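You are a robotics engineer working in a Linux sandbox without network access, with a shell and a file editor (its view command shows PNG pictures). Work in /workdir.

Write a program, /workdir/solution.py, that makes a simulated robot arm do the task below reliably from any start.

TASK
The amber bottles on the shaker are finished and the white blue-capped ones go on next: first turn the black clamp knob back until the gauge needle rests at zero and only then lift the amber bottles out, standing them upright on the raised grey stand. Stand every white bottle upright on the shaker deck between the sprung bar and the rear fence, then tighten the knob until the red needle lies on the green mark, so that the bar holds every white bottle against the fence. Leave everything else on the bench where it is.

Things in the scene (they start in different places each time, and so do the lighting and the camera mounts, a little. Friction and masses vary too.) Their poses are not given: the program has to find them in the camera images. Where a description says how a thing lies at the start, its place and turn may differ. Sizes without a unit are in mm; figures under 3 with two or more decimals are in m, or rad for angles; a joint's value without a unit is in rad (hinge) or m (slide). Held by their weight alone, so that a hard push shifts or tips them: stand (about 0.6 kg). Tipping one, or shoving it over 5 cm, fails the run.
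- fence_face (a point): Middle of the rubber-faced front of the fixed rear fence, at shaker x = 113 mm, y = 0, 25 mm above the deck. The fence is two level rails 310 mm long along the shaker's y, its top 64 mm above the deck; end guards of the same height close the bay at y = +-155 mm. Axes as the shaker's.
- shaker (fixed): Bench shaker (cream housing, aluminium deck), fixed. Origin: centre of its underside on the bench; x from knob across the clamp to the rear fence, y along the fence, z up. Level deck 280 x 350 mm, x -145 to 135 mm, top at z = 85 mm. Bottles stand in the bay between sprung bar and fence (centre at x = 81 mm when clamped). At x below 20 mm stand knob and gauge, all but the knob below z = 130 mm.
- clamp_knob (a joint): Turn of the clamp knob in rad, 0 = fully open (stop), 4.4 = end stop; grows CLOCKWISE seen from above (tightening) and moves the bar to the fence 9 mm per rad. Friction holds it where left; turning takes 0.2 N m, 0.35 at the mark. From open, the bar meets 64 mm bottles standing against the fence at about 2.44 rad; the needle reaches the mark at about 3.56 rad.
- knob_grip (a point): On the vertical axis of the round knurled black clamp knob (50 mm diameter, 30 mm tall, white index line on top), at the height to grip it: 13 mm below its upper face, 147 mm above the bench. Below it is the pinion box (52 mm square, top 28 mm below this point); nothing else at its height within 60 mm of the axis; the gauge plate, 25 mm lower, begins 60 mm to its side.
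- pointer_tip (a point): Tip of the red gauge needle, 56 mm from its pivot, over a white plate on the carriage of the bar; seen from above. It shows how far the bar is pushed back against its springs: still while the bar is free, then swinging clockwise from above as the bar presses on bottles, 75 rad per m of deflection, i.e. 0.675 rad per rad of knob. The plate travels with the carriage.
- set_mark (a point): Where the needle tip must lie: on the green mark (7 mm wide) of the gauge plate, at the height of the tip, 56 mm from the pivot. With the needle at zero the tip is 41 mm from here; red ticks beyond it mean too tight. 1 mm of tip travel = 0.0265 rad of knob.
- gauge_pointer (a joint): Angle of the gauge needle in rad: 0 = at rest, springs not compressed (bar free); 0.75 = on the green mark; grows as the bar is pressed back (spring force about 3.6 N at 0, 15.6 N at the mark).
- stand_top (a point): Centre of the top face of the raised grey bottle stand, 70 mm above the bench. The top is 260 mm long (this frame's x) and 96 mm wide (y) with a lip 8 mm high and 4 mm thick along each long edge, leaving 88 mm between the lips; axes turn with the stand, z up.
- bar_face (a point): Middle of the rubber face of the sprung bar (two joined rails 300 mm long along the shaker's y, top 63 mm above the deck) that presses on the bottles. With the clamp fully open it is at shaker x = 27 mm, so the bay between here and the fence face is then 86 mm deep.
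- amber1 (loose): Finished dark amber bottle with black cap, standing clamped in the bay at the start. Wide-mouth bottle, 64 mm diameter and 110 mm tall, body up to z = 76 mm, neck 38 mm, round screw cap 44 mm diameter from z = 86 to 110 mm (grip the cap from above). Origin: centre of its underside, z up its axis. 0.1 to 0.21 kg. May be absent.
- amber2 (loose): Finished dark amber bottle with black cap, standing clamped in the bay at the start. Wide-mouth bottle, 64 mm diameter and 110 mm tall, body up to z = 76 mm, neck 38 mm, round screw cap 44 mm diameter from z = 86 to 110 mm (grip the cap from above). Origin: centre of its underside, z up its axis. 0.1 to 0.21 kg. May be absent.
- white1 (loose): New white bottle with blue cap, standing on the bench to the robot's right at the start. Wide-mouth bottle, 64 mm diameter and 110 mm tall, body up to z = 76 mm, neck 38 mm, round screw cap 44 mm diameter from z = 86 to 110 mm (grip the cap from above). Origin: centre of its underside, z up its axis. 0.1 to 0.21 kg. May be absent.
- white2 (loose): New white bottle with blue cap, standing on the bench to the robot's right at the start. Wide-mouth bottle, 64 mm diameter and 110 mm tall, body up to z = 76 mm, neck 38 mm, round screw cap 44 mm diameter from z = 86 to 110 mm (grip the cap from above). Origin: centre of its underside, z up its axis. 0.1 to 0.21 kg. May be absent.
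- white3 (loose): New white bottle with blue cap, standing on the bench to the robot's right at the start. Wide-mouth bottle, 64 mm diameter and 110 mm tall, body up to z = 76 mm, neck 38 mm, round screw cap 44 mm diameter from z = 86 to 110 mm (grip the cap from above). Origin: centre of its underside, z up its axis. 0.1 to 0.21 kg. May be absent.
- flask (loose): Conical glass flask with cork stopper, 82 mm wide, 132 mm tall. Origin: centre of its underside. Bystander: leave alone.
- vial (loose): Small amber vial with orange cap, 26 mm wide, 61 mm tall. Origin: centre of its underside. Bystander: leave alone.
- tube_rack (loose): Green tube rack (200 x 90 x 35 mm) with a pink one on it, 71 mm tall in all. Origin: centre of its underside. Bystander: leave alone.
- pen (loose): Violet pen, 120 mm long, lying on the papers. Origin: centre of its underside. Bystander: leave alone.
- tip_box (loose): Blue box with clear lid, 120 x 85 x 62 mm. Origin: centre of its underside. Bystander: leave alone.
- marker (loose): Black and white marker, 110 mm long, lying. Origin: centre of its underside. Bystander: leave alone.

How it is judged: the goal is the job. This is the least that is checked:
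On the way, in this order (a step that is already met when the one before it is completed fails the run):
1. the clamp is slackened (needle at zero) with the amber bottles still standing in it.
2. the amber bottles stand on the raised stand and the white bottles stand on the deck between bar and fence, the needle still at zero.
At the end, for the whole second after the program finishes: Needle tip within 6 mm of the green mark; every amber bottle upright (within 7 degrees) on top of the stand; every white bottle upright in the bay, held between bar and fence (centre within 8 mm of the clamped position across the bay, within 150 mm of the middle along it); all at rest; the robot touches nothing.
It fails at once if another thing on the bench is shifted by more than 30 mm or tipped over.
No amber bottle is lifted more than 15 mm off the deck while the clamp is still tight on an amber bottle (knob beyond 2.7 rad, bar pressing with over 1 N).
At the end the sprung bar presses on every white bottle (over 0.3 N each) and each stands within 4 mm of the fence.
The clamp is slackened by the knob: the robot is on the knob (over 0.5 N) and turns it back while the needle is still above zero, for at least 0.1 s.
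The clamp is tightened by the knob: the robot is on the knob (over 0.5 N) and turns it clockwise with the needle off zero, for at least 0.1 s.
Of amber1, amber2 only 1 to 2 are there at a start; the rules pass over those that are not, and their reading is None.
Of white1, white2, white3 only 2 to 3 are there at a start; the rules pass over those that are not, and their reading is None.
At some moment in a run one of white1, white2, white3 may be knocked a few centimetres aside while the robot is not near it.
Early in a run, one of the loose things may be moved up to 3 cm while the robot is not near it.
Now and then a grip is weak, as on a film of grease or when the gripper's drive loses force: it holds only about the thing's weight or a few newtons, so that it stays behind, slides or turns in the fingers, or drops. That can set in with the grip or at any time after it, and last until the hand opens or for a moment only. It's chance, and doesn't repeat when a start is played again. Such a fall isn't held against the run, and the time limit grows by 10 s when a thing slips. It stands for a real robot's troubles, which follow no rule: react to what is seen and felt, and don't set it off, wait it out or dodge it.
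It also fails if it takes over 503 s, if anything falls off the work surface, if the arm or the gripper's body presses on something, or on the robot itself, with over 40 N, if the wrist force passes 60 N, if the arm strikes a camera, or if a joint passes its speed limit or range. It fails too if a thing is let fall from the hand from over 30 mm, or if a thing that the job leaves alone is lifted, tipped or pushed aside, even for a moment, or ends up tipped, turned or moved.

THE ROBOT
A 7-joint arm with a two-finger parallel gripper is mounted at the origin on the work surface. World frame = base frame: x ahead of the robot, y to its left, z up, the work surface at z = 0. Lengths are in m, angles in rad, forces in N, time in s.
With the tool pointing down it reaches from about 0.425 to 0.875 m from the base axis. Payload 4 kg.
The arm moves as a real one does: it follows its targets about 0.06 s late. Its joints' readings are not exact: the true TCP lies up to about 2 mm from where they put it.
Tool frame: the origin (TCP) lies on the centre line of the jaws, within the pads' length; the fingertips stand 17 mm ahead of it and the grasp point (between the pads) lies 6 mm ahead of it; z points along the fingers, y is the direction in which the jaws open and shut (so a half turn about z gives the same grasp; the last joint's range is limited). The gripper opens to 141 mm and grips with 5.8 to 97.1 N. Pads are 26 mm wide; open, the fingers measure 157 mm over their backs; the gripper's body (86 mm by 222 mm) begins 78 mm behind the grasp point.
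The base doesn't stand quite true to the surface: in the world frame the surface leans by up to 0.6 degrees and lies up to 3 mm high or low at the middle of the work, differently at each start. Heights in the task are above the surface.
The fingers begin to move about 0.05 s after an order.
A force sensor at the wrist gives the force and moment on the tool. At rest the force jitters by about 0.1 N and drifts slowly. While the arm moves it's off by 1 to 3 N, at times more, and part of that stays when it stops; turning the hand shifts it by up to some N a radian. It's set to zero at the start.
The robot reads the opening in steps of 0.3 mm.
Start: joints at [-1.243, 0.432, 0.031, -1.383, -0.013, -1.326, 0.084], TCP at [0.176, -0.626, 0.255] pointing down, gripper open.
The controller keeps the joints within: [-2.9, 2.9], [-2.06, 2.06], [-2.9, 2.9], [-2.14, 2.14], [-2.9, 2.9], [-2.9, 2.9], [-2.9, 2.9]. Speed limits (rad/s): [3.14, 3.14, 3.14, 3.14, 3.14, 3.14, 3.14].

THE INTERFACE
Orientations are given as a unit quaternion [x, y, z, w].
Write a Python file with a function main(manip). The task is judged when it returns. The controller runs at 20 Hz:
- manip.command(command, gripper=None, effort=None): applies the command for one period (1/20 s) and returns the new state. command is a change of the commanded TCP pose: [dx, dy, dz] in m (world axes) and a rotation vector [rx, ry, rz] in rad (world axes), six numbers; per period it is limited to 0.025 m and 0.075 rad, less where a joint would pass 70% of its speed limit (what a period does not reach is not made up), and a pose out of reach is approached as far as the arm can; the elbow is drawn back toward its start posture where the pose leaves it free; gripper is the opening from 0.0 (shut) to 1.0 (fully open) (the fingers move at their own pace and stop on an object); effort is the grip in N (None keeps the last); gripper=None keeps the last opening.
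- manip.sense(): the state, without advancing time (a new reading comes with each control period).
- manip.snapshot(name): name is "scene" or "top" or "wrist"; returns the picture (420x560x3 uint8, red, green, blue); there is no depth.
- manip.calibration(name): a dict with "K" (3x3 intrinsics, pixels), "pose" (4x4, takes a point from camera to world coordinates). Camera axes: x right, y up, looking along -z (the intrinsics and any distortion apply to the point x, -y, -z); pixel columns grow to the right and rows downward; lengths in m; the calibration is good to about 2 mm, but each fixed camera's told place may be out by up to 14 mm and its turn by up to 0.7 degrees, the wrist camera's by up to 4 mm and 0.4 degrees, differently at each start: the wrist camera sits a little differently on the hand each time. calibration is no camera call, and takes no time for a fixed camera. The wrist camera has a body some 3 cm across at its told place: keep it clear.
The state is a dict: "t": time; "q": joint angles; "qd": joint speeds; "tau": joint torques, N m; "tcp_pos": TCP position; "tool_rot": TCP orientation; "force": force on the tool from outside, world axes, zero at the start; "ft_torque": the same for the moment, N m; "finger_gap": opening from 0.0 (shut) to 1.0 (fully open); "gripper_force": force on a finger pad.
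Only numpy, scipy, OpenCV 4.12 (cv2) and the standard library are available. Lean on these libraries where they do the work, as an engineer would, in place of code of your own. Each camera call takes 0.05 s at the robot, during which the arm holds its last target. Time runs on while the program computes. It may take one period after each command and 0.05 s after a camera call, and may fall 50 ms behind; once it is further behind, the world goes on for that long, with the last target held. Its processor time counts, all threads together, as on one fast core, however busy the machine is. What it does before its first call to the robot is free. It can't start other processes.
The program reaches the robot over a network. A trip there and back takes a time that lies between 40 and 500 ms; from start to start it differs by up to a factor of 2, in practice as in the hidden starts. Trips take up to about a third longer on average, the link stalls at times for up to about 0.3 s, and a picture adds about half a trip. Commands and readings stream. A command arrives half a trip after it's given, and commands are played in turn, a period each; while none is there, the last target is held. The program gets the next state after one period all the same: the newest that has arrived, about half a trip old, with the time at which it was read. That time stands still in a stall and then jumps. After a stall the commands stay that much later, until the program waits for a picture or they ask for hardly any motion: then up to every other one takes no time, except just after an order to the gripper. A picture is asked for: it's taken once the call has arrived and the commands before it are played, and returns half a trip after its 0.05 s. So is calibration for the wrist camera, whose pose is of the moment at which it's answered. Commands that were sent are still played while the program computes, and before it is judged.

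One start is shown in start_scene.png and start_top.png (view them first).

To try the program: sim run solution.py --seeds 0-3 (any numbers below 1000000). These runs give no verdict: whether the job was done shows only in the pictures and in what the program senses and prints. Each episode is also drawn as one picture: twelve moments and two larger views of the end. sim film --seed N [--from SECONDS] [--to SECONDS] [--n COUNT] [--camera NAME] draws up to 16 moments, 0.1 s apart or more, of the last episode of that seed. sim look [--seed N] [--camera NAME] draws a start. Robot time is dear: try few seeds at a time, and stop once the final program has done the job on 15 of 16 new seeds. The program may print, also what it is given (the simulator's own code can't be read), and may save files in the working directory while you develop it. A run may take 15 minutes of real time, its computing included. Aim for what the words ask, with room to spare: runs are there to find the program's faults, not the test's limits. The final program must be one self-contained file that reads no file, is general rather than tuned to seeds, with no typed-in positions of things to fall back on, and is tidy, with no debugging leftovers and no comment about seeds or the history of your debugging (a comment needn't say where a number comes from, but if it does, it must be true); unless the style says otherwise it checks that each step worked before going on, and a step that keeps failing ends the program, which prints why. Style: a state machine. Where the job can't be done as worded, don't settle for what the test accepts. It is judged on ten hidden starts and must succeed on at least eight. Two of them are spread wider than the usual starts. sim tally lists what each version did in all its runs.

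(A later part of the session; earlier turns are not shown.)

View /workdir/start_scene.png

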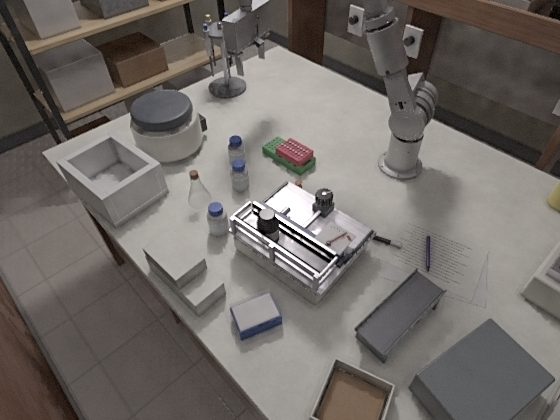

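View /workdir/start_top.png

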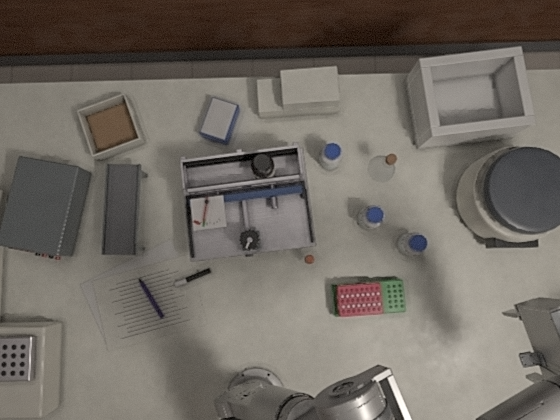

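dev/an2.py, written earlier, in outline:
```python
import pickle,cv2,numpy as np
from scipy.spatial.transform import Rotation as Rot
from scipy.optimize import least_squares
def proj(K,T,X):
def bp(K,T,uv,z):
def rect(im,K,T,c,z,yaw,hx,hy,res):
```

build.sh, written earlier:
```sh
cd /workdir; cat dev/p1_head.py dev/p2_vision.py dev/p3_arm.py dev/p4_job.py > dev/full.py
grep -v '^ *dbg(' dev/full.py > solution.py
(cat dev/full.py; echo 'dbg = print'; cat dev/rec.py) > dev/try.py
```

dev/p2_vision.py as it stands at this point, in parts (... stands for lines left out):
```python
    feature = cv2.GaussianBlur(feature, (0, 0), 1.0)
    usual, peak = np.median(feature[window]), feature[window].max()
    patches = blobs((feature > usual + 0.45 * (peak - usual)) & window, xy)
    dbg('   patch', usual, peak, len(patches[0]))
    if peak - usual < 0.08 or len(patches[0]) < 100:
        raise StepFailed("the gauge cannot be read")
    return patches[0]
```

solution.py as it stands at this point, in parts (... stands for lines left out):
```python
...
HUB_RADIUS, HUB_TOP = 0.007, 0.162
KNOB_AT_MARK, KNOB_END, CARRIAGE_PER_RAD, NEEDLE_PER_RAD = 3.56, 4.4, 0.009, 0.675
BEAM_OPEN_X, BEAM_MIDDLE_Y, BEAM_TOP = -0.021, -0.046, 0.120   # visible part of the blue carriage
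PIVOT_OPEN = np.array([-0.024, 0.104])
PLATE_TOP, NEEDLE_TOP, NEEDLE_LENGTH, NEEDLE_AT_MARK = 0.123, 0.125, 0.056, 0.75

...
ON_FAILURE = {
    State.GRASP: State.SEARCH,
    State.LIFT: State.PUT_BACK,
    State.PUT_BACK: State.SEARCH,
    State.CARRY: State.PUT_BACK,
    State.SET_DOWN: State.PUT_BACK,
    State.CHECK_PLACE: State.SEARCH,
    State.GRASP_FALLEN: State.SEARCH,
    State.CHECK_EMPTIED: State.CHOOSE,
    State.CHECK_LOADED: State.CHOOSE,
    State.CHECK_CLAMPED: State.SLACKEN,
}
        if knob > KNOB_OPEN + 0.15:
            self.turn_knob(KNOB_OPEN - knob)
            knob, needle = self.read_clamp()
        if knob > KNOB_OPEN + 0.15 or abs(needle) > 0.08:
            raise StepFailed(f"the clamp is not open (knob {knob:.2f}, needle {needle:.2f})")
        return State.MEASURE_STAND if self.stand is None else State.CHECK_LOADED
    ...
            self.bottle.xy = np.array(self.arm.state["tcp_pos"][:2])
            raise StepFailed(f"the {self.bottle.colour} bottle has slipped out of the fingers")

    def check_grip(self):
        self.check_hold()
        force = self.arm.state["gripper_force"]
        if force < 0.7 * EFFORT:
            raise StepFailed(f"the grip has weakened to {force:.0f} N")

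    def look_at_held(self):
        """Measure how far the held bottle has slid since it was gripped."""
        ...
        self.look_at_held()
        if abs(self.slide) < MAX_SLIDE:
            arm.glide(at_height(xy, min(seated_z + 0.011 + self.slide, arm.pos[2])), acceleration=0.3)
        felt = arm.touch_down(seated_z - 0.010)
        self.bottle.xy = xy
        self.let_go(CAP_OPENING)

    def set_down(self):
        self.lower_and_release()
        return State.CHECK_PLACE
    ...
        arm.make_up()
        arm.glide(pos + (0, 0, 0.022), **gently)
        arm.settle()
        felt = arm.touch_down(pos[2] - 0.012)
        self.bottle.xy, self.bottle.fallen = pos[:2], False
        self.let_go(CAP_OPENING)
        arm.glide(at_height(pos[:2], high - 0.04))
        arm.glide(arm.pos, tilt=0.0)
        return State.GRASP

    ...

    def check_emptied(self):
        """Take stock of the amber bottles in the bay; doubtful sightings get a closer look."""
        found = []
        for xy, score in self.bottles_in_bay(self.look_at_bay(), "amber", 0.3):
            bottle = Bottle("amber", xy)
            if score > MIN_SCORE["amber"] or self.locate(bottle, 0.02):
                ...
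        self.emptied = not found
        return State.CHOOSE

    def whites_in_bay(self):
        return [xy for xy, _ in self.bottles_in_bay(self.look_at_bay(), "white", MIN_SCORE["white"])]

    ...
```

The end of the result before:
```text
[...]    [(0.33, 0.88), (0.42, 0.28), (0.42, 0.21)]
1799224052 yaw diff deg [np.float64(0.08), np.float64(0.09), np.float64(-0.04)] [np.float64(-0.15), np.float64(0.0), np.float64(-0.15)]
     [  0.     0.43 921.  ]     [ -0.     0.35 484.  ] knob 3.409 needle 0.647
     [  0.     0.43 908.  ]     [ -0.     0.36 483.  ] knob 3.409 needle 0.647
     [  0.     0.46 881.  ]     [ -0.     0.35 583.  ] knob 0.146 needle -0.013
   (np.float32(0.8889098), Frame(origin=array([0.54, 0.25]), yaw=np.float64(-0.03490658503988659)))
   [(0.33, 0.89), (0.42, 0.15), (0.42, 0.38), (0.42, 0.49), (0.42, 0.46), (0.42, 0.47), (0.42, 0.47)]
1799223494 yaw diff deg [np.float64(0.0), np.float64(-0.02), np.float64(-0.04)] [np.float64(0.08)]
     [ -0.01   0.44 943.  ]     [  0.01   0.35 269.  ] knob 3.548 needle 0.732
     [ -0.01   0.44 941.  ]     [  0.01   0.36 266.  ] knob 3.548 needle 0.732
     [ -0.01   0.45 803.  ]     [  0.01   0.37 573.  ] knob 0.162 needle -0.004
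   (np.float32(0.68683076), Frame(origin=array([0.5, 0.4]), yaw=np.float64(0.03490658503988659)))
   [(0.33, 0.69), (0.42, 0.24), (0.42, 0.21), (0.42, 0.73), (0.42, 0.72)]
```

```bash
cd /workdir; python3 - <<'E'
def rep(s,a,b):
    assert s.count(a)==1,(s.count(a),a); return s.replace(a,b)
h=open('dev/p1_head.py').read();h=rep(h,"[-0.024, 0.104]","[-0.023, 0.104]");open('dev/p1_head.py','w').write(h)
v=open('dev/p2_vision.py').read();v=rep(v,"    dbg('   patch', usual, peak, len(patches[0]))\n","");open('dev/p2_vision.py','w').write(v)
j=open('dev/p4_job.py').read()
j=rep(j,"    State.PUT_BACK: State.SEARCH,\n","")
j=rep(j,"    State.CHECK_EMPTIED: State.CHOOSE,\n","")
i0=j.index('        found = []\n        for xy, score in self.bottles_in_bay(self.look_at_bay(), "amber"');i1=j.index("    def whites_in_bay")
j=j[:i0]+'''        known = len(self.bottles)
        for xy, score in self.bottles_in_bay(self.look_at_bay(), "amber", 0.3):
            bottle = Bottle("amber", xy)
            if score > MIN_SCORE["amber"] or self.locate(bottle, 0.02):
                self.bottles.append(bottle)
        if not self.of_colour("amber"):
            raise StepFailed("no amber bottle is to be seen in the bay")
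        self.emptied = len(self.bottles) == known
        return State.CHOOSE

'''+j[i1:]
j=rep(j,'''    def check_grip(self):
        self.check_hold()
        force = self.arm.state["gripper_force"]
        if force < 0.7 * EFFORT:
            raise StepFailed(f"the grip has weakened to {force:.0f} N")
''','''    def grip_is_weak(self):
        return self.arm.state["gripper_force"] < 0.7 * EFFORT

    def check_grip(self):
        self.check_hold()
        if self.grip_is_weak():
            raise StepFailed(f"the grip has weakened to {self.arm.state['gripper_force']:.0f} N")
''')
j=rep(j,'''        felt = arm.touch_down(seated_z - 0.010)
        dbg('  touch', felt, round((arm.state['tcp_pos'][2] - seated_z) * 1000, 1), np.round(arm.state['force'], 1), arm.state['gripper_force'])
        self.bottle.xy = xy
        self.let_go(CAP_OPENING)
''','''        self.release_on_support(seated_z)

    def release_on_support(self, seated_z):
        """A weak grip lets the bottle slide up the fingers before its support can be felt."""
        if not self.arm.touch_down(seated_z - 0.012) and not self.grip_is_weak():
            raise StepFailed("nothing is felt under the bottle")
        dbg('  touch', round((self.arm.state['tcp_pos'][2] - seated_z) * 1000, 1), np.round(self.arm.state['force'], 1), self.arm.state['gripper_force'])
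        self.bottle.xy, self.bottle.fallen = self.arm.pos[:2], False
        self.let_go(CAP_OPENING)
''')
j=rep(j,'''        felt = arm.touch_down(pos[2] - 0.012)
        dbg('  touch', felt, round((arm.state['tcp_pos'][2] - pos[2]) * 1000, 1), np.round(arm.state['force'], 1), np.round(arm.state['q'], 2))
        self.bottle.xy, self.bottle.fallen = pos[:2], False
        self.let_go(CAP_OPENING)
''','''        self.release_on_support(pos[2])
''')
j=rep(j,"abs(needle) > 0.08","abs(needle) > 0.1")
open('dev/p4_job.py','w').write(j)
E
sh dev/build.sh; cat solution.py; awk 'length>120' solution.py; python3 -m pyflakes solution.py 2>&1 | head; cd dev; python3 - <<'E'
from an2 import *
def tri(a,b):
    r=least_squares(lambda X:np.r_[proj(D['top']['c']['K'],D['top']['c']['pose'],X)-a,proj(D['scene']['c']['K'],D['scene']['c']['pose'],X)-b],[.5,-.5,.1]);return r.x*1000,r.fun
print(tri((420,137),(148,170)),tri((413,63),(88,197)),tri((70,168),(484,321)),tri((54,250),(484,321)))
E
```

```text
"""Swap the amber bottles on the shaker for the white ones and clamp them.

The fixed top camera gives the rough layout, the wrist camera measures each
thing just before it is handled, and a state machine (class Job) checks every
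step and repeats the ones that did not work.  Units are m, rad, N and s.
"""
from collections import Counter
from dataclasses import dataclass
from enum import Enum, auto
from itertools import product

import cv2
import numpy as np
from scipy import ndimage
from scipy.optimize import least_squares
from scipy.spatial.transform import Rotation

# Bottles; heights are above the underside.
BODY_RADIUS, BODY_TOP = 0.032, 0.076
CAP_RADIUS, CAP_BOTTOM, CAP_TOP = 0.022, 0.086, 0.110
CAP_MIDDLE, LABEL_BOTTOM, LABEL_TOP = 0.098, 0.020, 0.058

# Shaker, in its own frame.
DECK_TOP, GAUGE_TOP, FENCE_TOP = 0.085, 0.130, 0.149
DECK_X, DECK_HALF_Y, GUARD_HALF_Y = (-0.145, 0.135), 0.175, 0.168
BAR_OPEN_X, CLAMPED_X, FENCE_X, BAY_HALF_Y = 0.027, 0.081, 0.113, 0.155
KNOB_X, KNOB_TOP, KNOB_DIAMETER = -0.110, 0.160, 0.050
HUB_RADIUS, HUB_TOP = 0.007, 0.162
KNOB_AT_MARK, KNOB_END, CARRIAGE_PER_RAD, NEEDLE_PER_RAD = 3.56, 4.4, 0.009, 0.675
BEAM_OPEN_X, BEAM_MIDDLE_Y, BEAM_TOP = -0.021, -0.046, 0.120   # visible part of the blue carriage
PIVOT_OPEN = np.array([-0.023, 0.104])
PLATE_TOP, NEEDLE_TOP, NEEDLE_LENGTH, NEEDLE_AT_MARK = 0.123, 0.125, 0.056, 0.75

# Stand.
STAND_HALF_X, STAND_HALF_Y, STAND_TOP, LIP_TOP = 0.130, 0.048, 0.070, 0.078

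# Bystanders: the flask, and the tallest of the rest.
FLASK_TOP, LOW_THINGS_TOP = 0.132, 0.071

# Robot.
PERIOD, TURN_SPEED = 0.05, 1.2
FULL_GAP, FINGERTIP, FINGER_HALF_X, FINGER_THICKNESS = 0.141, 0.017, 0.013, 0.008
PALM_Z, PALM_HALF_X, PALM_HALF_Y = -0.072, 0.043, 0.111   # the gripper's body, in the tool frame
CAMERA_RADIUS, WRIST_Z = 0.02, -0.345
WRIST_REACH = (0.425, 0.875)
WORKSPACE = (0.25, 0.90)            # distances from the base at which things are looked for
BODY_ROW, FINGER_ROW, FINGER_COLUMNS = 320, 235, (185, 445)   # where the open hand shows in a wrist picture
MAX_WRIST_TURN = 2.5                # of the hand's heading from the arm's

# How the job is done.
MAX_TRIES = 4
CLEAR_Z = 0.235                     # TCP height at which the empty hand clears everything
CAP_GRIP_Z = CAP_BOTTOM + FINGERTIP  # TCP above the underside of a held bottle
KNOB_GRIP_Z = 0.152
FALLEN_GRIP_DEPTH = 0.009           # the cap's axis ahead of the TCP when a fallen bottle is gripped
CAP_OPENING, KNOB_OPENING, FALLEN_OPENING = 0.070, 0.075, 0.058
EFFORT, FALLEN_EFFORT = 35.0, 80.0
KNOB_OPEN = 0.14                    # a little short of the stop
KNOB_PLAY, KNOB_CREEP = 0.02, 0.015  # turn lost in the grip: fixed, and as a share
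NEEDLE_TOLERANCE = 0.035            # 2 mm at the tip
SET_DOWN_X = 0.074                  # across the bay, clear of both fence and open bar
CARRY_MARGIN = 0.025
MAX_SLIDE = 0.006
MIN_SCORE = {"white": 0.6, "amber": 0.55, "lying": 0.6, "stand": 0.55}


class StepFailed(Exception):
    """A step did not have the effect it should have had."""


def wrap(angle):
    return (angle + np.pi) % (2 * np.pi) - np.pi


def direction(angle):
    return np.stack([np.cos(angle), np.sin(angle)], -1)


def bearing(xy):
    return np.arctan2(xy[1], xy[0])


def at_height(xy, z):
    xy = np.asarray(xy, float)
    return np.concatenate([xy, np.broadcast_to(z, xy.shape[:-1])[..., None]], -1)


@dataclass
class Frame:
    """A level frame on the bench."""
    origin: np.ndarray
    yaw: float

    def axes(self):
        return direction(np.array([self.yaw, self.yaw + np.pi / 2]))

    def world(self, xy):
        return self.origin + np.asarray(xy) @ self.axes()

    def local(self, xy):
        return (np.asarray(xy) - self.origin) @ self.axes().T


# ---------------------------------------------------------------- vision

PROFILE_STEP = 0.0005


def brightness(rgb):
    return np.log(rgb.mean(-1) + 10.0)


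def blueness(rgb):
    """Strength of blue whatever the lighting; violet does not count."""
    r, g, b = np.moveaxis(rgb, -1, 0)
    return (b - np.maximum(r, g) - 2 * np.maximum(r - g, 0)) / (b + 20.0)


def redness(rgb):
    r, g, b = np.moveaxis(rgb, -1, 0)
    return (r - np.maximum(g, b)) / (r + 20.0)


def greenness(rgb):
    r, g, b = np.moveaxis(rgb, -1, 0)
    return (g - np.maximum(r, b)) / (g + 20.0)


def tint(rgb):
    """The pale blue-green of a white bottle's label."""
    return (rgb[..., 1] - rgb[..., 0]) / (rgb[..., 1] + 20.0)


class View:
    """A white-balanced picture together with the camera that took it."""

    def __init__(self, image, intrinsics, pose):
        sparse = image[::4, ::4].reshape(-1, 3) + 1.0
        cast = np.median(sparse / sparse.mean(1, keepdims=True), 0)
        self.image = (image / cast).astype(np.float32)
        self.intrinsics = np.asarray(intrinsics)
        self.pose = np.asarray(pose)

    def project(self, points):
        cam = (points - self.pose[:3, 3]) @ self.pose[:3, :3] * (1, -1, -1)
        pixel = cam @ self.intrinsics.T
        return pixel[..., :2] / pixel[..., 2:]

    def shows(self, points):
        """Which points lie well inside the part of a wrist picture that the hand leaves free."""
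        u, v = np.moveaxis(self.project(points), -1, 0)
        between_fingers = (u > FINGER_COLUMNS[0]) & (u < FINGER_COLUMNS[1])
        lowest = np.where(between_fingers, BODY_ROW - 20, FINGER_ROW)
        return (u > 20) & (u < self.image.shape[1] - 20) & (v > 20) & (v < lowest)

    def colours(self, points):
        """Colours seen at a two-dimensional array of world points."""
        pixels = self.project(points).astype(np.float32)
        parts = np.array_split(pixels, len(pixels) // 30000 + 1)    # remap takes at most 32767 rows
        return np.concatenate([cv2.remap(self.image, part, None, cv2.INTER_LINEAR, borderMode=cv2.BORDER_REPLICATE)
                               for part in parts])

    def plan(self, frame, z, half_x, half_y, step):
        """The level plane at height z as seen from straight above: world xy and colour of each cell."""
        xs, ys = (np.arange(-round(h / step), round(h / step) + 1) * step for h in (half_x, half_y))
        xy = frame.world(np.stack(np.meshgrid(xs, ys, indexing="ij"), -1))
        return xy, self.colours(at_height(xy, z))


def grid(centre, half, step):
    ticks = np.arange(-round(half / step), round(half / step) + 1) * step
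    return centre + np.stack(np.meshgrid(ticks, ticks), -1).reshape(-1, 2)


def ring(view, centres, radius, z, count=48):
    """Colours on a level circle about each of the centres."""
    spokes = direction(np.linspace(0, 2 * np.pi, count, endpoint=False))
    return view.colours(at_height(centres[:, None] + radius * spokes, z))


def best_centre(score, centre, half, coarse):
    """Coarse-to-fine search for the centre with the highest score."""
    for reach, step in ((half, coarse), (1.5 * coarse, coarse / 6)):
        centres = grid(centre, reach, step)
        scores = score(centres)
        centre = centres[scores.argmax()]
    return centre, scores.max()


def blobs(mask, xy):
    """World points of each connected patch of a mask, largest first."""
    labels, _ = ndimage.label(mask)
    patches = [xy[box][labels[box] == i + 1] for i, box in enumerate(ndimage.find_objects(labels))]
    return sorted(patches, key=len, reverse=True)


def long_axis(points):
    """Centre, unit long axis, length and width of a patch of points."""
    centre = points.mean(0)
    spread, axes = np.linalg.eigh(np.cov(points.T))
    width, length = np.sqrt(12 * np.maximum(spread, 0))
    return centre, axes[:, 1], length, width


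def workspace_plan(view, z, step):
    xy, rgb = view.plan(Frame(np.array([WORKSPACE[1] / 2, 0.0]), 0.0), z, WORKSPACE[1] / 2, WORKSPACE[1], step)
    distance = np.linalg.norm(xy, axis=-1)
    return xy, rgb, (distance > WORKSPACE[0]) & (distance < WORKSPACE[1])


def rough_shaker(view):
    """Shaker frame from the long blue carriage beam; the knob is on the robot's side of it."""
    xy, rgb, reachable = workspace_plan(view, BEAM_TOP, 0.002)
    for threshold in (0.17, 0.14, 0.11, 0.09, 0.07, 0.05):
        for points in blobs((blueness(rgb) > threshold) & reachable, xy):
            if len(points) < 200:
                break
            centre, axis, length, width = long_axis(points)
            if 0.17 < length < 0.26 and width < 0.035:
                across = np.array([axis[1], -axis[0]])
                frame = Frame(centre, bearing(across * np.sign(across @ centre)))
                beam_x = BEAM_OPEN_X + CARRIAGE_PER_RAD * KNOB_AT_MARK
                return Frame(frame.world([-beam_x, -BEAM_MIDDLE_Y]), frame.yaw)
    raise StepFailed("the shaker is not to be seen")


def rough_blue_caps(view):
    """Places of the compact blue patches of a cap's size; glare can make one much paler than the rest."""
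    step = 0.002
    xy, rgb, reachable = workspace_plan(view, CAP_TOP, step)
    caps = []
    for threshold in (0.18, 0.13, 0.09):
        for points in blobs((blueness(rgb) > threshold) & reachable, xy):
            if 0.0010 < len(points) * step ** 2 < 0.0030:
                centre, _, length, width = long_axis(points)
                if length < 0.058 and width > 0.030 and all(np.linalg.norm(centre - cap) > 0.03 for cap in caps):
                    caps.append(centre)
    return caps


def rough_corks(view):
    """Places of the small orange patches, one of which is the flask's cork."""
    step = 0.002
    xy, rgb, reachable = workspace_plan(view, FLASK_TOP, step)
    orange = (redness(rgb) > 0.09) & (rgb[..., 1] > 1.03 * rgb[..., 2]) & reachable
    return [points.mean(0) for points in blobs(orange, xy)
            if 0.0003 < len(points) * step ** 2 < 0.0015 and long_axis(points)[2] < 0.045]


def find_stands(view, centre, half, yaws, step):
    """Matches (score, frame) of the stand's top, an even patch of its size with an edge along
    all four sides; best first, one to a place."""
    nx, ny = round(STAND_HALF_X / step), round(STAND_HALF_Y / step)
    inner = np.s_[nx + 2:-nx - 2, ny + 2:-ny - 2]
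    matches = []
    for yaw in yaws:
        xy, rgb = view.plan(Frame(centre, yaw), LIP_TOP - 0.002, half + STAND_HALF_X + 2 * step,
                            half + STAND_HALF_Y + 2 * step, step)
        light = cv2.GaussianBlur(brightness(rgb), (0, 0), 0.8)
        along, across = np.gradient(light)
        # Averaging along an edge first keeps the picture's noise out of the score.
        ends, sides = (np.tanh(np.abs(cv2.blur(slope, size)) * 30)
                       for slope, size in ((along, (7, 1)), (across, (1, 7))))
        clutter = cv2.blur(np.maximum(ends, sides), (int(1.3 * ny) | 1, int(1.7 * nx) | 1))
        ends, sides = cv2.blur(ends, (2 * ny - 1, 1)), cv2.blur(sides, (1, 2 * nx - 1))
        edges = np.stack([np.roll(ends, nx, 0), np.roll(ends, -nx, 0), np.roll(sides, ny, 1), np.roll(sides, -ny, 1)])
        score = ((edges.mean(0) + edges.min(0)) / 2 - clutter)[inner]
        peaks = (score == ndimage.maximum_filter(score, 2 * ny)) & (score > 0.15)
        matches += [(value, Frame(place, yaw)) for value, place in zip(score[peaks], xy[inner][peaks])]
    distinct = []
    for score, frame in sorted(matches, key=lambda match: -match[0]):
        if all(np.linalg.norm(frame.origin - other.origin) > 0.06 for _, other in distinct):
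            distinct.append((score, frame))
    return distinct


def find_hub(view, near, half, z):
    """The bright hub in the middle of the black knob."""
    def score(centres):
        def light(radius):
            return brightness(ring(view, centres, radius, z))
        rim = np.tanh(3 * (light(HUB_RADIUS - 0.001) - light(HUB_RADIUS + 0.001))).mean(1)
        face = np.concatenate([light(0.012), light(0.020)], 1)
        return rim - np.abs(face - np.median(face, 1)[:, None]).mean(1)
    return best_centre(score, near, half, 0.0015)


def index_direction(view, hub, z):
    """World direction of the white line on the knob, and its contrast."""
    light = np.mean([brightness(ring(view, hub[None], r, z, 360))[0] for r in np.arange(0.011, 0.022, 0.001)], 0)
    light = ndimage.gaussian_filter1d(light, 4, mode="wrap")
    return np.radians(light.argmax()), light.max() - np.median(light)


def rail_yaw(view, shaker, floor):
    """Shaker yaw: the turn at which carriage, bar and fence line up best with the frame's y."""
    def sharpness(yaw):
        _, rgb = view.plan(Frame(shaker.world([0.055, 0.0]), yaw), floor + FENCE_TOP, 0.075, 0.14, 0.001)
        return np.square(np.diff(brightness(rgb).mean(1))).sum()
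    yaw = shaker.yaw
    for reach in np.radians([8.0, 0.6]):
        yaw = max(yaw + np.linspace(-reach, reach, 33), key=sharpness)
    return yaw


def strongest_patch(feature, xy, window):
    """Points of the largest patch within the window where a colour stands out from the rest."""
    feature = cv2.GaussianBlur(feature, (0, 0), 1.0)
    usual, peak = np.median(feature[window]), feature[window].max()
    patches = blobs((feature > usual + 0.45 * (peak - usual)) & window, xy)
    if peak - usual < 0.08 or len(patches[0]) < 100:
        raise StepFailed("the gauge cannot be read")
    return patches[0]


def read_needle(view, shaker, floor, knob):
    """Needle angle (0 at rest), from where it points compared with the green mark."""
    plate = Frame(shaker.world(PIVOT_OPEN + (CARRIAGE_PER_RAD * knob, 0.0)), shaker.yaw)

    def patch(feature, z, reach):
        xy, rgb = view.plan(plate, floor + z, 0.075, 0.045, 0.0005)
        window = (np.linalg.norm(xy - plate.origin, axis=-1) < reach) & (plate.local(xy)[..., 0] < -0.008)
        return strongest_patch(feature(rgb), xy, window)

    centre, axis, _, _ = long_axis(patch(redness, NEEDLE_TOP, NEEDLE_LENGTH - 0.010))
    axis = axis * np.sign(axis @ (centre - plate.origin))
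    pivot = centre + axis * (axis @ (plate.origin - centre))
    mark = patch(greenness, PLATE_TOP, NEEDLE_LENGTH + 0.020)
    radii = np.linalg.norm(mark - pivot, axis=1)
    outer_end = mark[radii > radii.max() - 0.007].mean(0)      # the needle never covers this
    return NEEDLE_AT_MARK + wrap(bearing(outer_end - pivot) - bearing(axis))


def bottle_score(view, colour, centres, base):
    """How well an upright bottle standing at height `base` matches at each of the centres (about 1 at best)."""
    def rim(feature, radius, z):
        inner, outer = (feature(ring(view, centres, radius + d, base + z)) for d in (-0.0015, 0.0025))
        return inner - outer
    face = np.concatenate([ring(view, centres, r, base + CAP_TOP, 16) for r in (0.008, 0.017)], 1)
    blue = (blueness(face) > 0.12).mean(1)
    if colour == "white":
        return np.tanh(5 * rim(blueness, CAP_RADIUS, CAP_TOP)).mean(1) * blue
    body = np.tanh(-3 * rim(brightness, BODY_RADIUS, BODY_TOP)).mean(1)
    cap = np.tanh(6 * np.abs(rim(brightness, CAP_RADIUS, CAP_TOP))).mean(1)
    dark = np.clip((np.median(brightness(view.image)) - brightness(face).mean(1)) / 0.3, 0, 1)
< truncated lines 346-957 >
...eturn State.SEARCH if self.bottle.fallen else State.GRASP
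            self.bottle = None
            if not self.emptied:
                return State.CHECK_EMPTIED
        return State.CHECK_LOADED

    def gate(self, side):
        """The point over the bench just outside one end of the bay."""
        return self.shaker.world([SET_DOWN_X, side * (DECK_HALF_Y + BODY_RADIUS + 0.005)])

    def free_place(self):
        """The farthest free place on the stand or in the bay, so that no bottle has to pass over another."""
        if self.bottle.colour == "amber":
            places = [self.stand.world([x, 0.0]) for x in (-0.055, 0.055)]
            places.sort(key=lambda xy: -np.linalg.norm(xy - self.gate(1)))
            places += [self.stand.world([x, 0.0]) for x in (-0.085, 0.085)]
        else:
            ys = [*np.linspace(0.1, -0.1, len(self.of_colour("white"))), *np.linspace(0.11, -0.11, 45)]
            places = [self.shaker.world([SET_DOWN_X, y]) for y in ys]
        for xy in places:
            if self.is_free(xy):
                return xy
        raise StepFailed(f"there is no room for the {self.bottle.colour} bottle")

    def plan_route(self, start, goal):
        """Way points that enter and leave the bay by its ends, so that a bottle is never over the rails."""
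        route = [start, goal]
        if self.on_shaker(start) != self.on_shaker(goal):
            outside = goal if self.on_shaker(start) else start
            route.insert(1, self.gate(np.sign(self.shaker.local(outside)[1])))
        return route

    def carry_height(self):
        """TCP height at which the held bottle clears everything along the route."""
        below = [top for xy, radius, top in self.tall_things() for leg in zip(self.route, self.route[1:])
                 if distance_to_path(xy, *leg) < BODY_RADIUS + radius + 0.012]
        return max([self.floor + FENCE_TOP] + below) + CARRY_MARGIN + CAP_GRIP_Z

    def holding(self):
        return abs(self.arm.gap - 2 * CAP_RADIUS) < 0.008

    def check_hold(self):
        if not self.holding():
            self.bottle.xy = np.array(self.arm.state["tcp_pos"][:2])
            raise StepFailed(f"the {self.bottle.colour} bottle has slipped out of the fingers")

    def grip_is_weak(self):
        return self.arm.state["gripper_force"] < 0.7 * EFFORT

    def check_grip(self):
        self.check_hold()
        if self.grip_is_weak():
            raise StepFailed(f"the grip has weakened to {self.arm.state['gripper_force']:.0f} N")

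    def look_at_held(self):
        """Measure how far the held bottle has slid since it was gripped."""
        view = self.arm.look(0.2)
        self.check_hold()
        profile = side_profile(view, self.arm.tool_pose(), self.bottle.colour)
        if self.seated is None:
            self.seated = profile
        self.slide = slide_between(self.seated, profile)
        return view

    def let_go(self, opening):
        arm = self.arm
        arm.set_gap(opening)
        arm.glide(at_height(arm.pos[:2], max(arm.pos[2] + 0.05, CLEAR_Z)))
        arm.order_gap(FULL_GAP)

    def grasp(self):
        arm, bottle = self.arm, self.bottle
        if not self.locate(bottle, 0.075):
            raise StepFailed(f"the {bottle.colour} bottle is not where it was")
        self.goal = self.free_place()
        xy = bottle.xy
        if self.in_bay(xy):     # never press it against the fence
            x, y = self.shaker.local(xy)
            xy = self.shaker.world([min(x, CLAMPED_X - 0.0015), y])
        z = self.support(xy) + CAP_GRIP_Z
        arm.order_gap(CAP_OPENING)
        arm.glide(at_height(xy, z + 0.045))
        arm.arrive()
        arm.glide(at_height(xy, z))
        arm.pause(0.4)
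        arm.set_gap(0.0, EFFORT)
        if not self.holding():
            self.let_go(CAP_OPENING)
            raise StepFailed("the fingers missed the cap")
        self.seated = None
        self.route = self.plan_route(self.clear_of_shaker(xy), self.goal)
        return State.LIFT

    def clear_of_shaker(self, xy):
        """The place next to xy at which a bottle can go up and down without rubbing on the shaker."""
        x, y = self.shaker.local(xy)
        if self.in_bay(xy):
            x = SET_DOWN_X
        elif not self.on_shaker(xy) and DECK_X[0] < x < DECK_X[1]:
            y = np.sign(y) * max(abs(y), DECK_HALF_Y + BODY_RADIUS + 0.005)
        return self.shaker.world([x, y])

    def lift(self):
        """Rise in two stages, checking the grip while the bottle can still be put straight back."""
        arm = self.arm
        self.look_at_held()
        for z in (arm.pos[2] + 0.015, self.carry_height()):
            self.check_grip()
            arm.glide(at_height(self.route[0], z), acceleration=0.5, check=self.check_grip)
            self.look_at_held()
            if abs(self.slide) > MAX_SLIDE:
                raise StepFailed(f"the bottle has slid {1000 * self.slide:.0f} mm in the fingers")
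        return State.CARRY

    def carry(self):
        arm = self.arm
        for xy in self.route[1:]:
            arm.glide(at_height(xy, arm.pos[2]), self.heading_at(xy), acceleration=0.6, check=self.check_hold)
        view = self.look_at_held()
        if not arm.is_on_target():
            arm.make_up()
        if self.bottle.colour == "white":
            self.make_room(view)
        return State.SET_DOWN

    def make_room(self, view):
        """Allow for a bottle in the bay that has been knocked toward the goal."""
        for xy, _ in self.bottles_in_bay(view, "white", MIN_SCORE["white"]):
            neighbours = [other for other in self.others() if np.linalg.norm(other.xy - xy) < 0.06]
            if neighbours:
                min(neighbours, key=lambda other: np.linalg.norm(other.xy - xy)).xy = xy
        goal = self.free_place()
        if np.linalg.norm(goal - self.goal) > 0.001:
            self.route, self.goal = [self.goal, goal], goal
            for xy in self.route:
                self.arm.glide(at_height(xy, self.carry_height()), acceleration=0.6, check=self.check_hold)

    def lower_and_release(self):
        """Stand the held bottle on what is below it.  The quick part of the way ends where shut fingers
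        would still miss the cap, in case the bottle drops out meanwhile."""
        arm = self.arm
        xy = arm.pos[:2]
        seated_z = self.support(xy) + CAP_GRIP_Z
        arm.glide(at_height(xy, min(seated_z + 0.032, arm.pos[2])), acceleration=0.5, check=self.check_hold)
        self.look_at_held()
        if abs(self.slide) < MAX_SLIDE:
            arm.glide(at_height(xy, min(seated_z + 0.011 + self.slide, arm.pos[2])), acceleration=0.3)
        self.release_on_support(seated_z)

    def release_on_support(self, seated_z):
        """A weak grip lets the bottle slide up the fingers before its support can be felt."""
        if not self.arm.touch_down(seated_z - 0.012) and not self.grip_is_weak():
            raise StepFailed("nothing is felt under the bottle")
        self.bottle.xy, self.bottle.fallen = self.arm.pos[:2], False
        self.let_go(CAP_OPENING)

    def set_down(self):
        self.lower_and_release()
        return State.CHECK_PLACE

    def put_back(self):
        """Stand a bottle that is still in the hand where it came from, to grip it afresh."""
        arm = self.arm
        arm.settle()
        if not self.holding():
            self.let_go(CAP_OPENING)
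            return State.SEARCH
        if np.linalg.norm(arm.pos[:2] - self.bottle.xy) > 0.02:
            self.route = self.plan_route(arm.pos[:2], self.bottle.xy)
            for xy in self.route:
                arm.glide(at_height(xy, self.carry_height()), self.heading_at(xy), acceleration=0.6,
                          check=self.check_hold)
        self.lower_and_release()
        return State.GRASP

    def check_place(self):
        bottle = self.bottle
        if not self.locate(bottle, 0.045):
            raise StepFailed(f"the {bottle.colour} bottle does not stand where it was put")
        inside = self.in_bay(bottle.xy) if bottle.colour == "white" else self.on_stand(bottle.xy, BODY_RADIUS)
        if not inside or np.linalg.norm(bottle.xy - self.goal) > 0.015:
            raise StepFailed(f"the {bottle.colour} bottle stands off its place")
        bottle.placed = True
        return State.CHOOSE

    # -- getting a lost bottle back

    def search(self):
        """Find the bottle being handled again, lying or standing, starting where it was last known."""
        bottle = self.bottle
        offsets = [(0, 0), (0, -0.22), (0, 0.22), (-0.2, 0), (0.2, 0)]
        for xy in bottle.xy + np.array(offsets):
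            xy = direction(bearing(xy)) * np.clip(np.linalg.norm(xy), 0.5, 0.75)
            view = self.arm.look_from(at_height(xy, 0.42), self.heading_at(xy))
            standing = self.unclaimed(self.bottles_near(view, bottle.colour, xy, 0.27), bottle)
            if standing:
                bottle.xy, bottle.fallen = standing[0], False
                return State.GRASP
            lying = self.lying_near(view, xy, 0.27)
            if lying is not None:
                bottle.xy, bottle.fallen = lying[:2] - CAP_TOP / 3 * direction(lying[2]), True
                return State.GRASP_FALLEN
        raise StepFailed(f"the {bottle.colour} bottle is not to be found")

    def plan_standing_up(self, cap, cap_end):
        """Hand poses that grip a lying bottle's cap, leaning over it, and after a quarter turn about
        the jaws' axis hold the bottle upright at one end of the bay, leaning outward; None if none fit."""
        def hand_pose(point, heading, tilt):
            pos = point - tool_rotation(heading, tilt).apply([0, 0, FALLEN_GRIP_DEPTH])
            return pos, bearing(pos) + wrap(heading - bearing(pos)), tilt

        for lean, flip, side in product(np.radians([30, 20, 12]), (1, -1), (-1, 1)):
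            end = self.shaker.world([SET_DOWN_X - 0.002, side * 0.106])
            grip = hand_pose(cap, cap_end + (flip < 0) * np.pi, flip * lean)
            upright = hand_pose(at_height(end, self.floor + DECK_TOP + CAP_MIDDLE),
                                self.shaker.yaw - flip * side * np.pi / 2, flip * (lean - np.pi / 2))
            if self.is_free(end) and self.hand_fits(*grip) and self.hand_fits(*upright):
                return grip, upright
        return None

    def grasp_fallen(self):
        arm, bottle = self.arm, self.bottle
        view = arm.look_down_on(bottle.xy, self.support(bottle.xy) + 0.26, self.heading_at(bottle.xy))
        pose = self.lying_near(view, bottle.xy, 0.09)
        if pose is None:
            raise StepFailed(f"the fallen {bottle.colour} bottle has moved")
        xy, cap_end = pose[:2] + 0.002 * direction(pose[2]), pose[2]
        if self.in_bay(xy):     # the fingers only just fit between bar and fence
            x, y = self.shaker.local(xy)
            xy = self.shaker.world([np.clip(x, 0.068, 0.073), y])
            cap_end = self.shaker.yaw + np.copysign(np.pi / 2, wrap(cap_end - self.shaker.yaw))
        cap = at_height(xy, self.support(xy) + BODY_RADIUS)
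        plan = self.plan_standing_up(cap, cap_end)
        if plan is None:
            standing = [other for other in self.of_colour(bottle.colour) if not (other.placed or other.fallen)]
            if standing and not self.in_bay(xy):
                return State.CHOOSE     # moving the others first makes room
            raise StepFailed(f"the {bottle.colour} bottle has fallen where the hand cannot stand it up")
        (pos, heading, tilt), self.upright_pose = plan
        arm.order_gap(FALLEN_OPENING)
        arm.travel(at_height(pos[:2], CLEAR_Z + 0.03), heading, tilt)
        arm.make_up()
        arm.glide(pos + (0, 0, 0.045))
        arm.arrive()
        if arm.touch_down(pos[2], speed=0.02, lead=0.004) and arm.pos[2] > pos[2] + 0.006:
            self.let_go(FALLEN_OPENING)
            raise StepFailed("something is in the fingers' way")
        arm.set_gap(0.0, FALLEN_EFFORT)
        if not self.holding():
            self.let_go(FALLEN_OPENING)
            raise StepFailed("the fingers missed the fallen bottle's cap")
        return State.STAND_UP

    def stand_up(self):
        arm = self.arm
        if not self.holding():
            self.let_go(FALLEN_OPENING)
            return State.SEARCH
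        pos, heading, tilt = self.upright_pose
        high = self.floor + DECK_TOP + 2 * CAP_TOP + 0.01
        gently = dict(acceleration=0.5, check=self.check_hold)
        arm.glide(at_height(arm.pos[:2], high), **gently)
        arm.glide(at_height(pos[:2], high), heading, 0.0, **gently)
        arm.glide(arm.pos, heading, tilt, **gently)
        arm.make_up()
        arm.glide(pos + (0, 0, 0.022), **gently)
        arm.settle()
        self.release_on_support(pos[2])
        arm.glide(at_height(pos[:2], high - 0.04))
        arm.glide(arm.pos, tilt=0.0)
        return State.GRASP

    # -- checks between the stages

    def check_emptied(self):
        """Take stock of the amber bottles in the bay; doubtful sightings get a closer look."""
        known = len(self.bottles)
        for xy, score in self.bottles_in_bay(self.look_at_bay(), "amber", 0.3):
            bottle = Bottle("amber", xy)
            if score > MIN_SCORE["amber"] or self.locate(bottle, 0.02):
                self.bottles.append(bottle)
        if not self.of_colour("amber"):
            raise StepFailed("no amber bottle is to be seen in the bay")
        self.emptied = len(self.bottles) == known
        return State.CHOOSE

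    def whites_in_bay(self):
        return [xy for xy, _ in self.bottles_in_bay(self.look_at_bay(), "white", MIN_SCORE["white"])]

    def check_loaded(self):
        """Every white bottle must still stand in the bay, and none be left on the bench."""
        found, whites = self.whites_in_bay(), self.of_colour("white")
        if len(found) < len(whites):
            for bottle in whites:
                bottle.placed = any(np.linalg.norm(xy - bottle.xy) < 0.02 for xy in found)
            raise StepFailed("a white bottle has left its place in the bay")
        for bottle in self.whites_on_bench(self.arm.look_fixed("top")):
            if self.locate(bottle, 0.045):
                self.bottles.append(bottle)
                raise StepFailed("a white bottle is still on the bench")
        return State.TIGHTEN

    def check_clamped(self):
        clamped = [xy for xy in self.whites_in_bay() if abs(self.shaker.local(xy)[0] - CLAMPED_X) < 0.005]
        if len(clamped) < len(self.of_colour("white")):
            raise StepFailed("not every white bottle stands against the fence")
        return State.DONE


def main(manip):
    Job(manip).run()
(array([ 711.93, -472.92,   86.53]), array([ 0.45, -0.52,  0.77,  0.23])) (array([ 913.09, -454.21,  125.05]), array([ 0.96, -1.22,  1.55,  0.55])) (array([570.97, 502.25, 229.86]), array([-26.68,  16.04, -26.02,   1.78])) (array([417.17, 548.19,  74.82]), array([ 0.72, -0.41,  0.74, -0.07]))
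```

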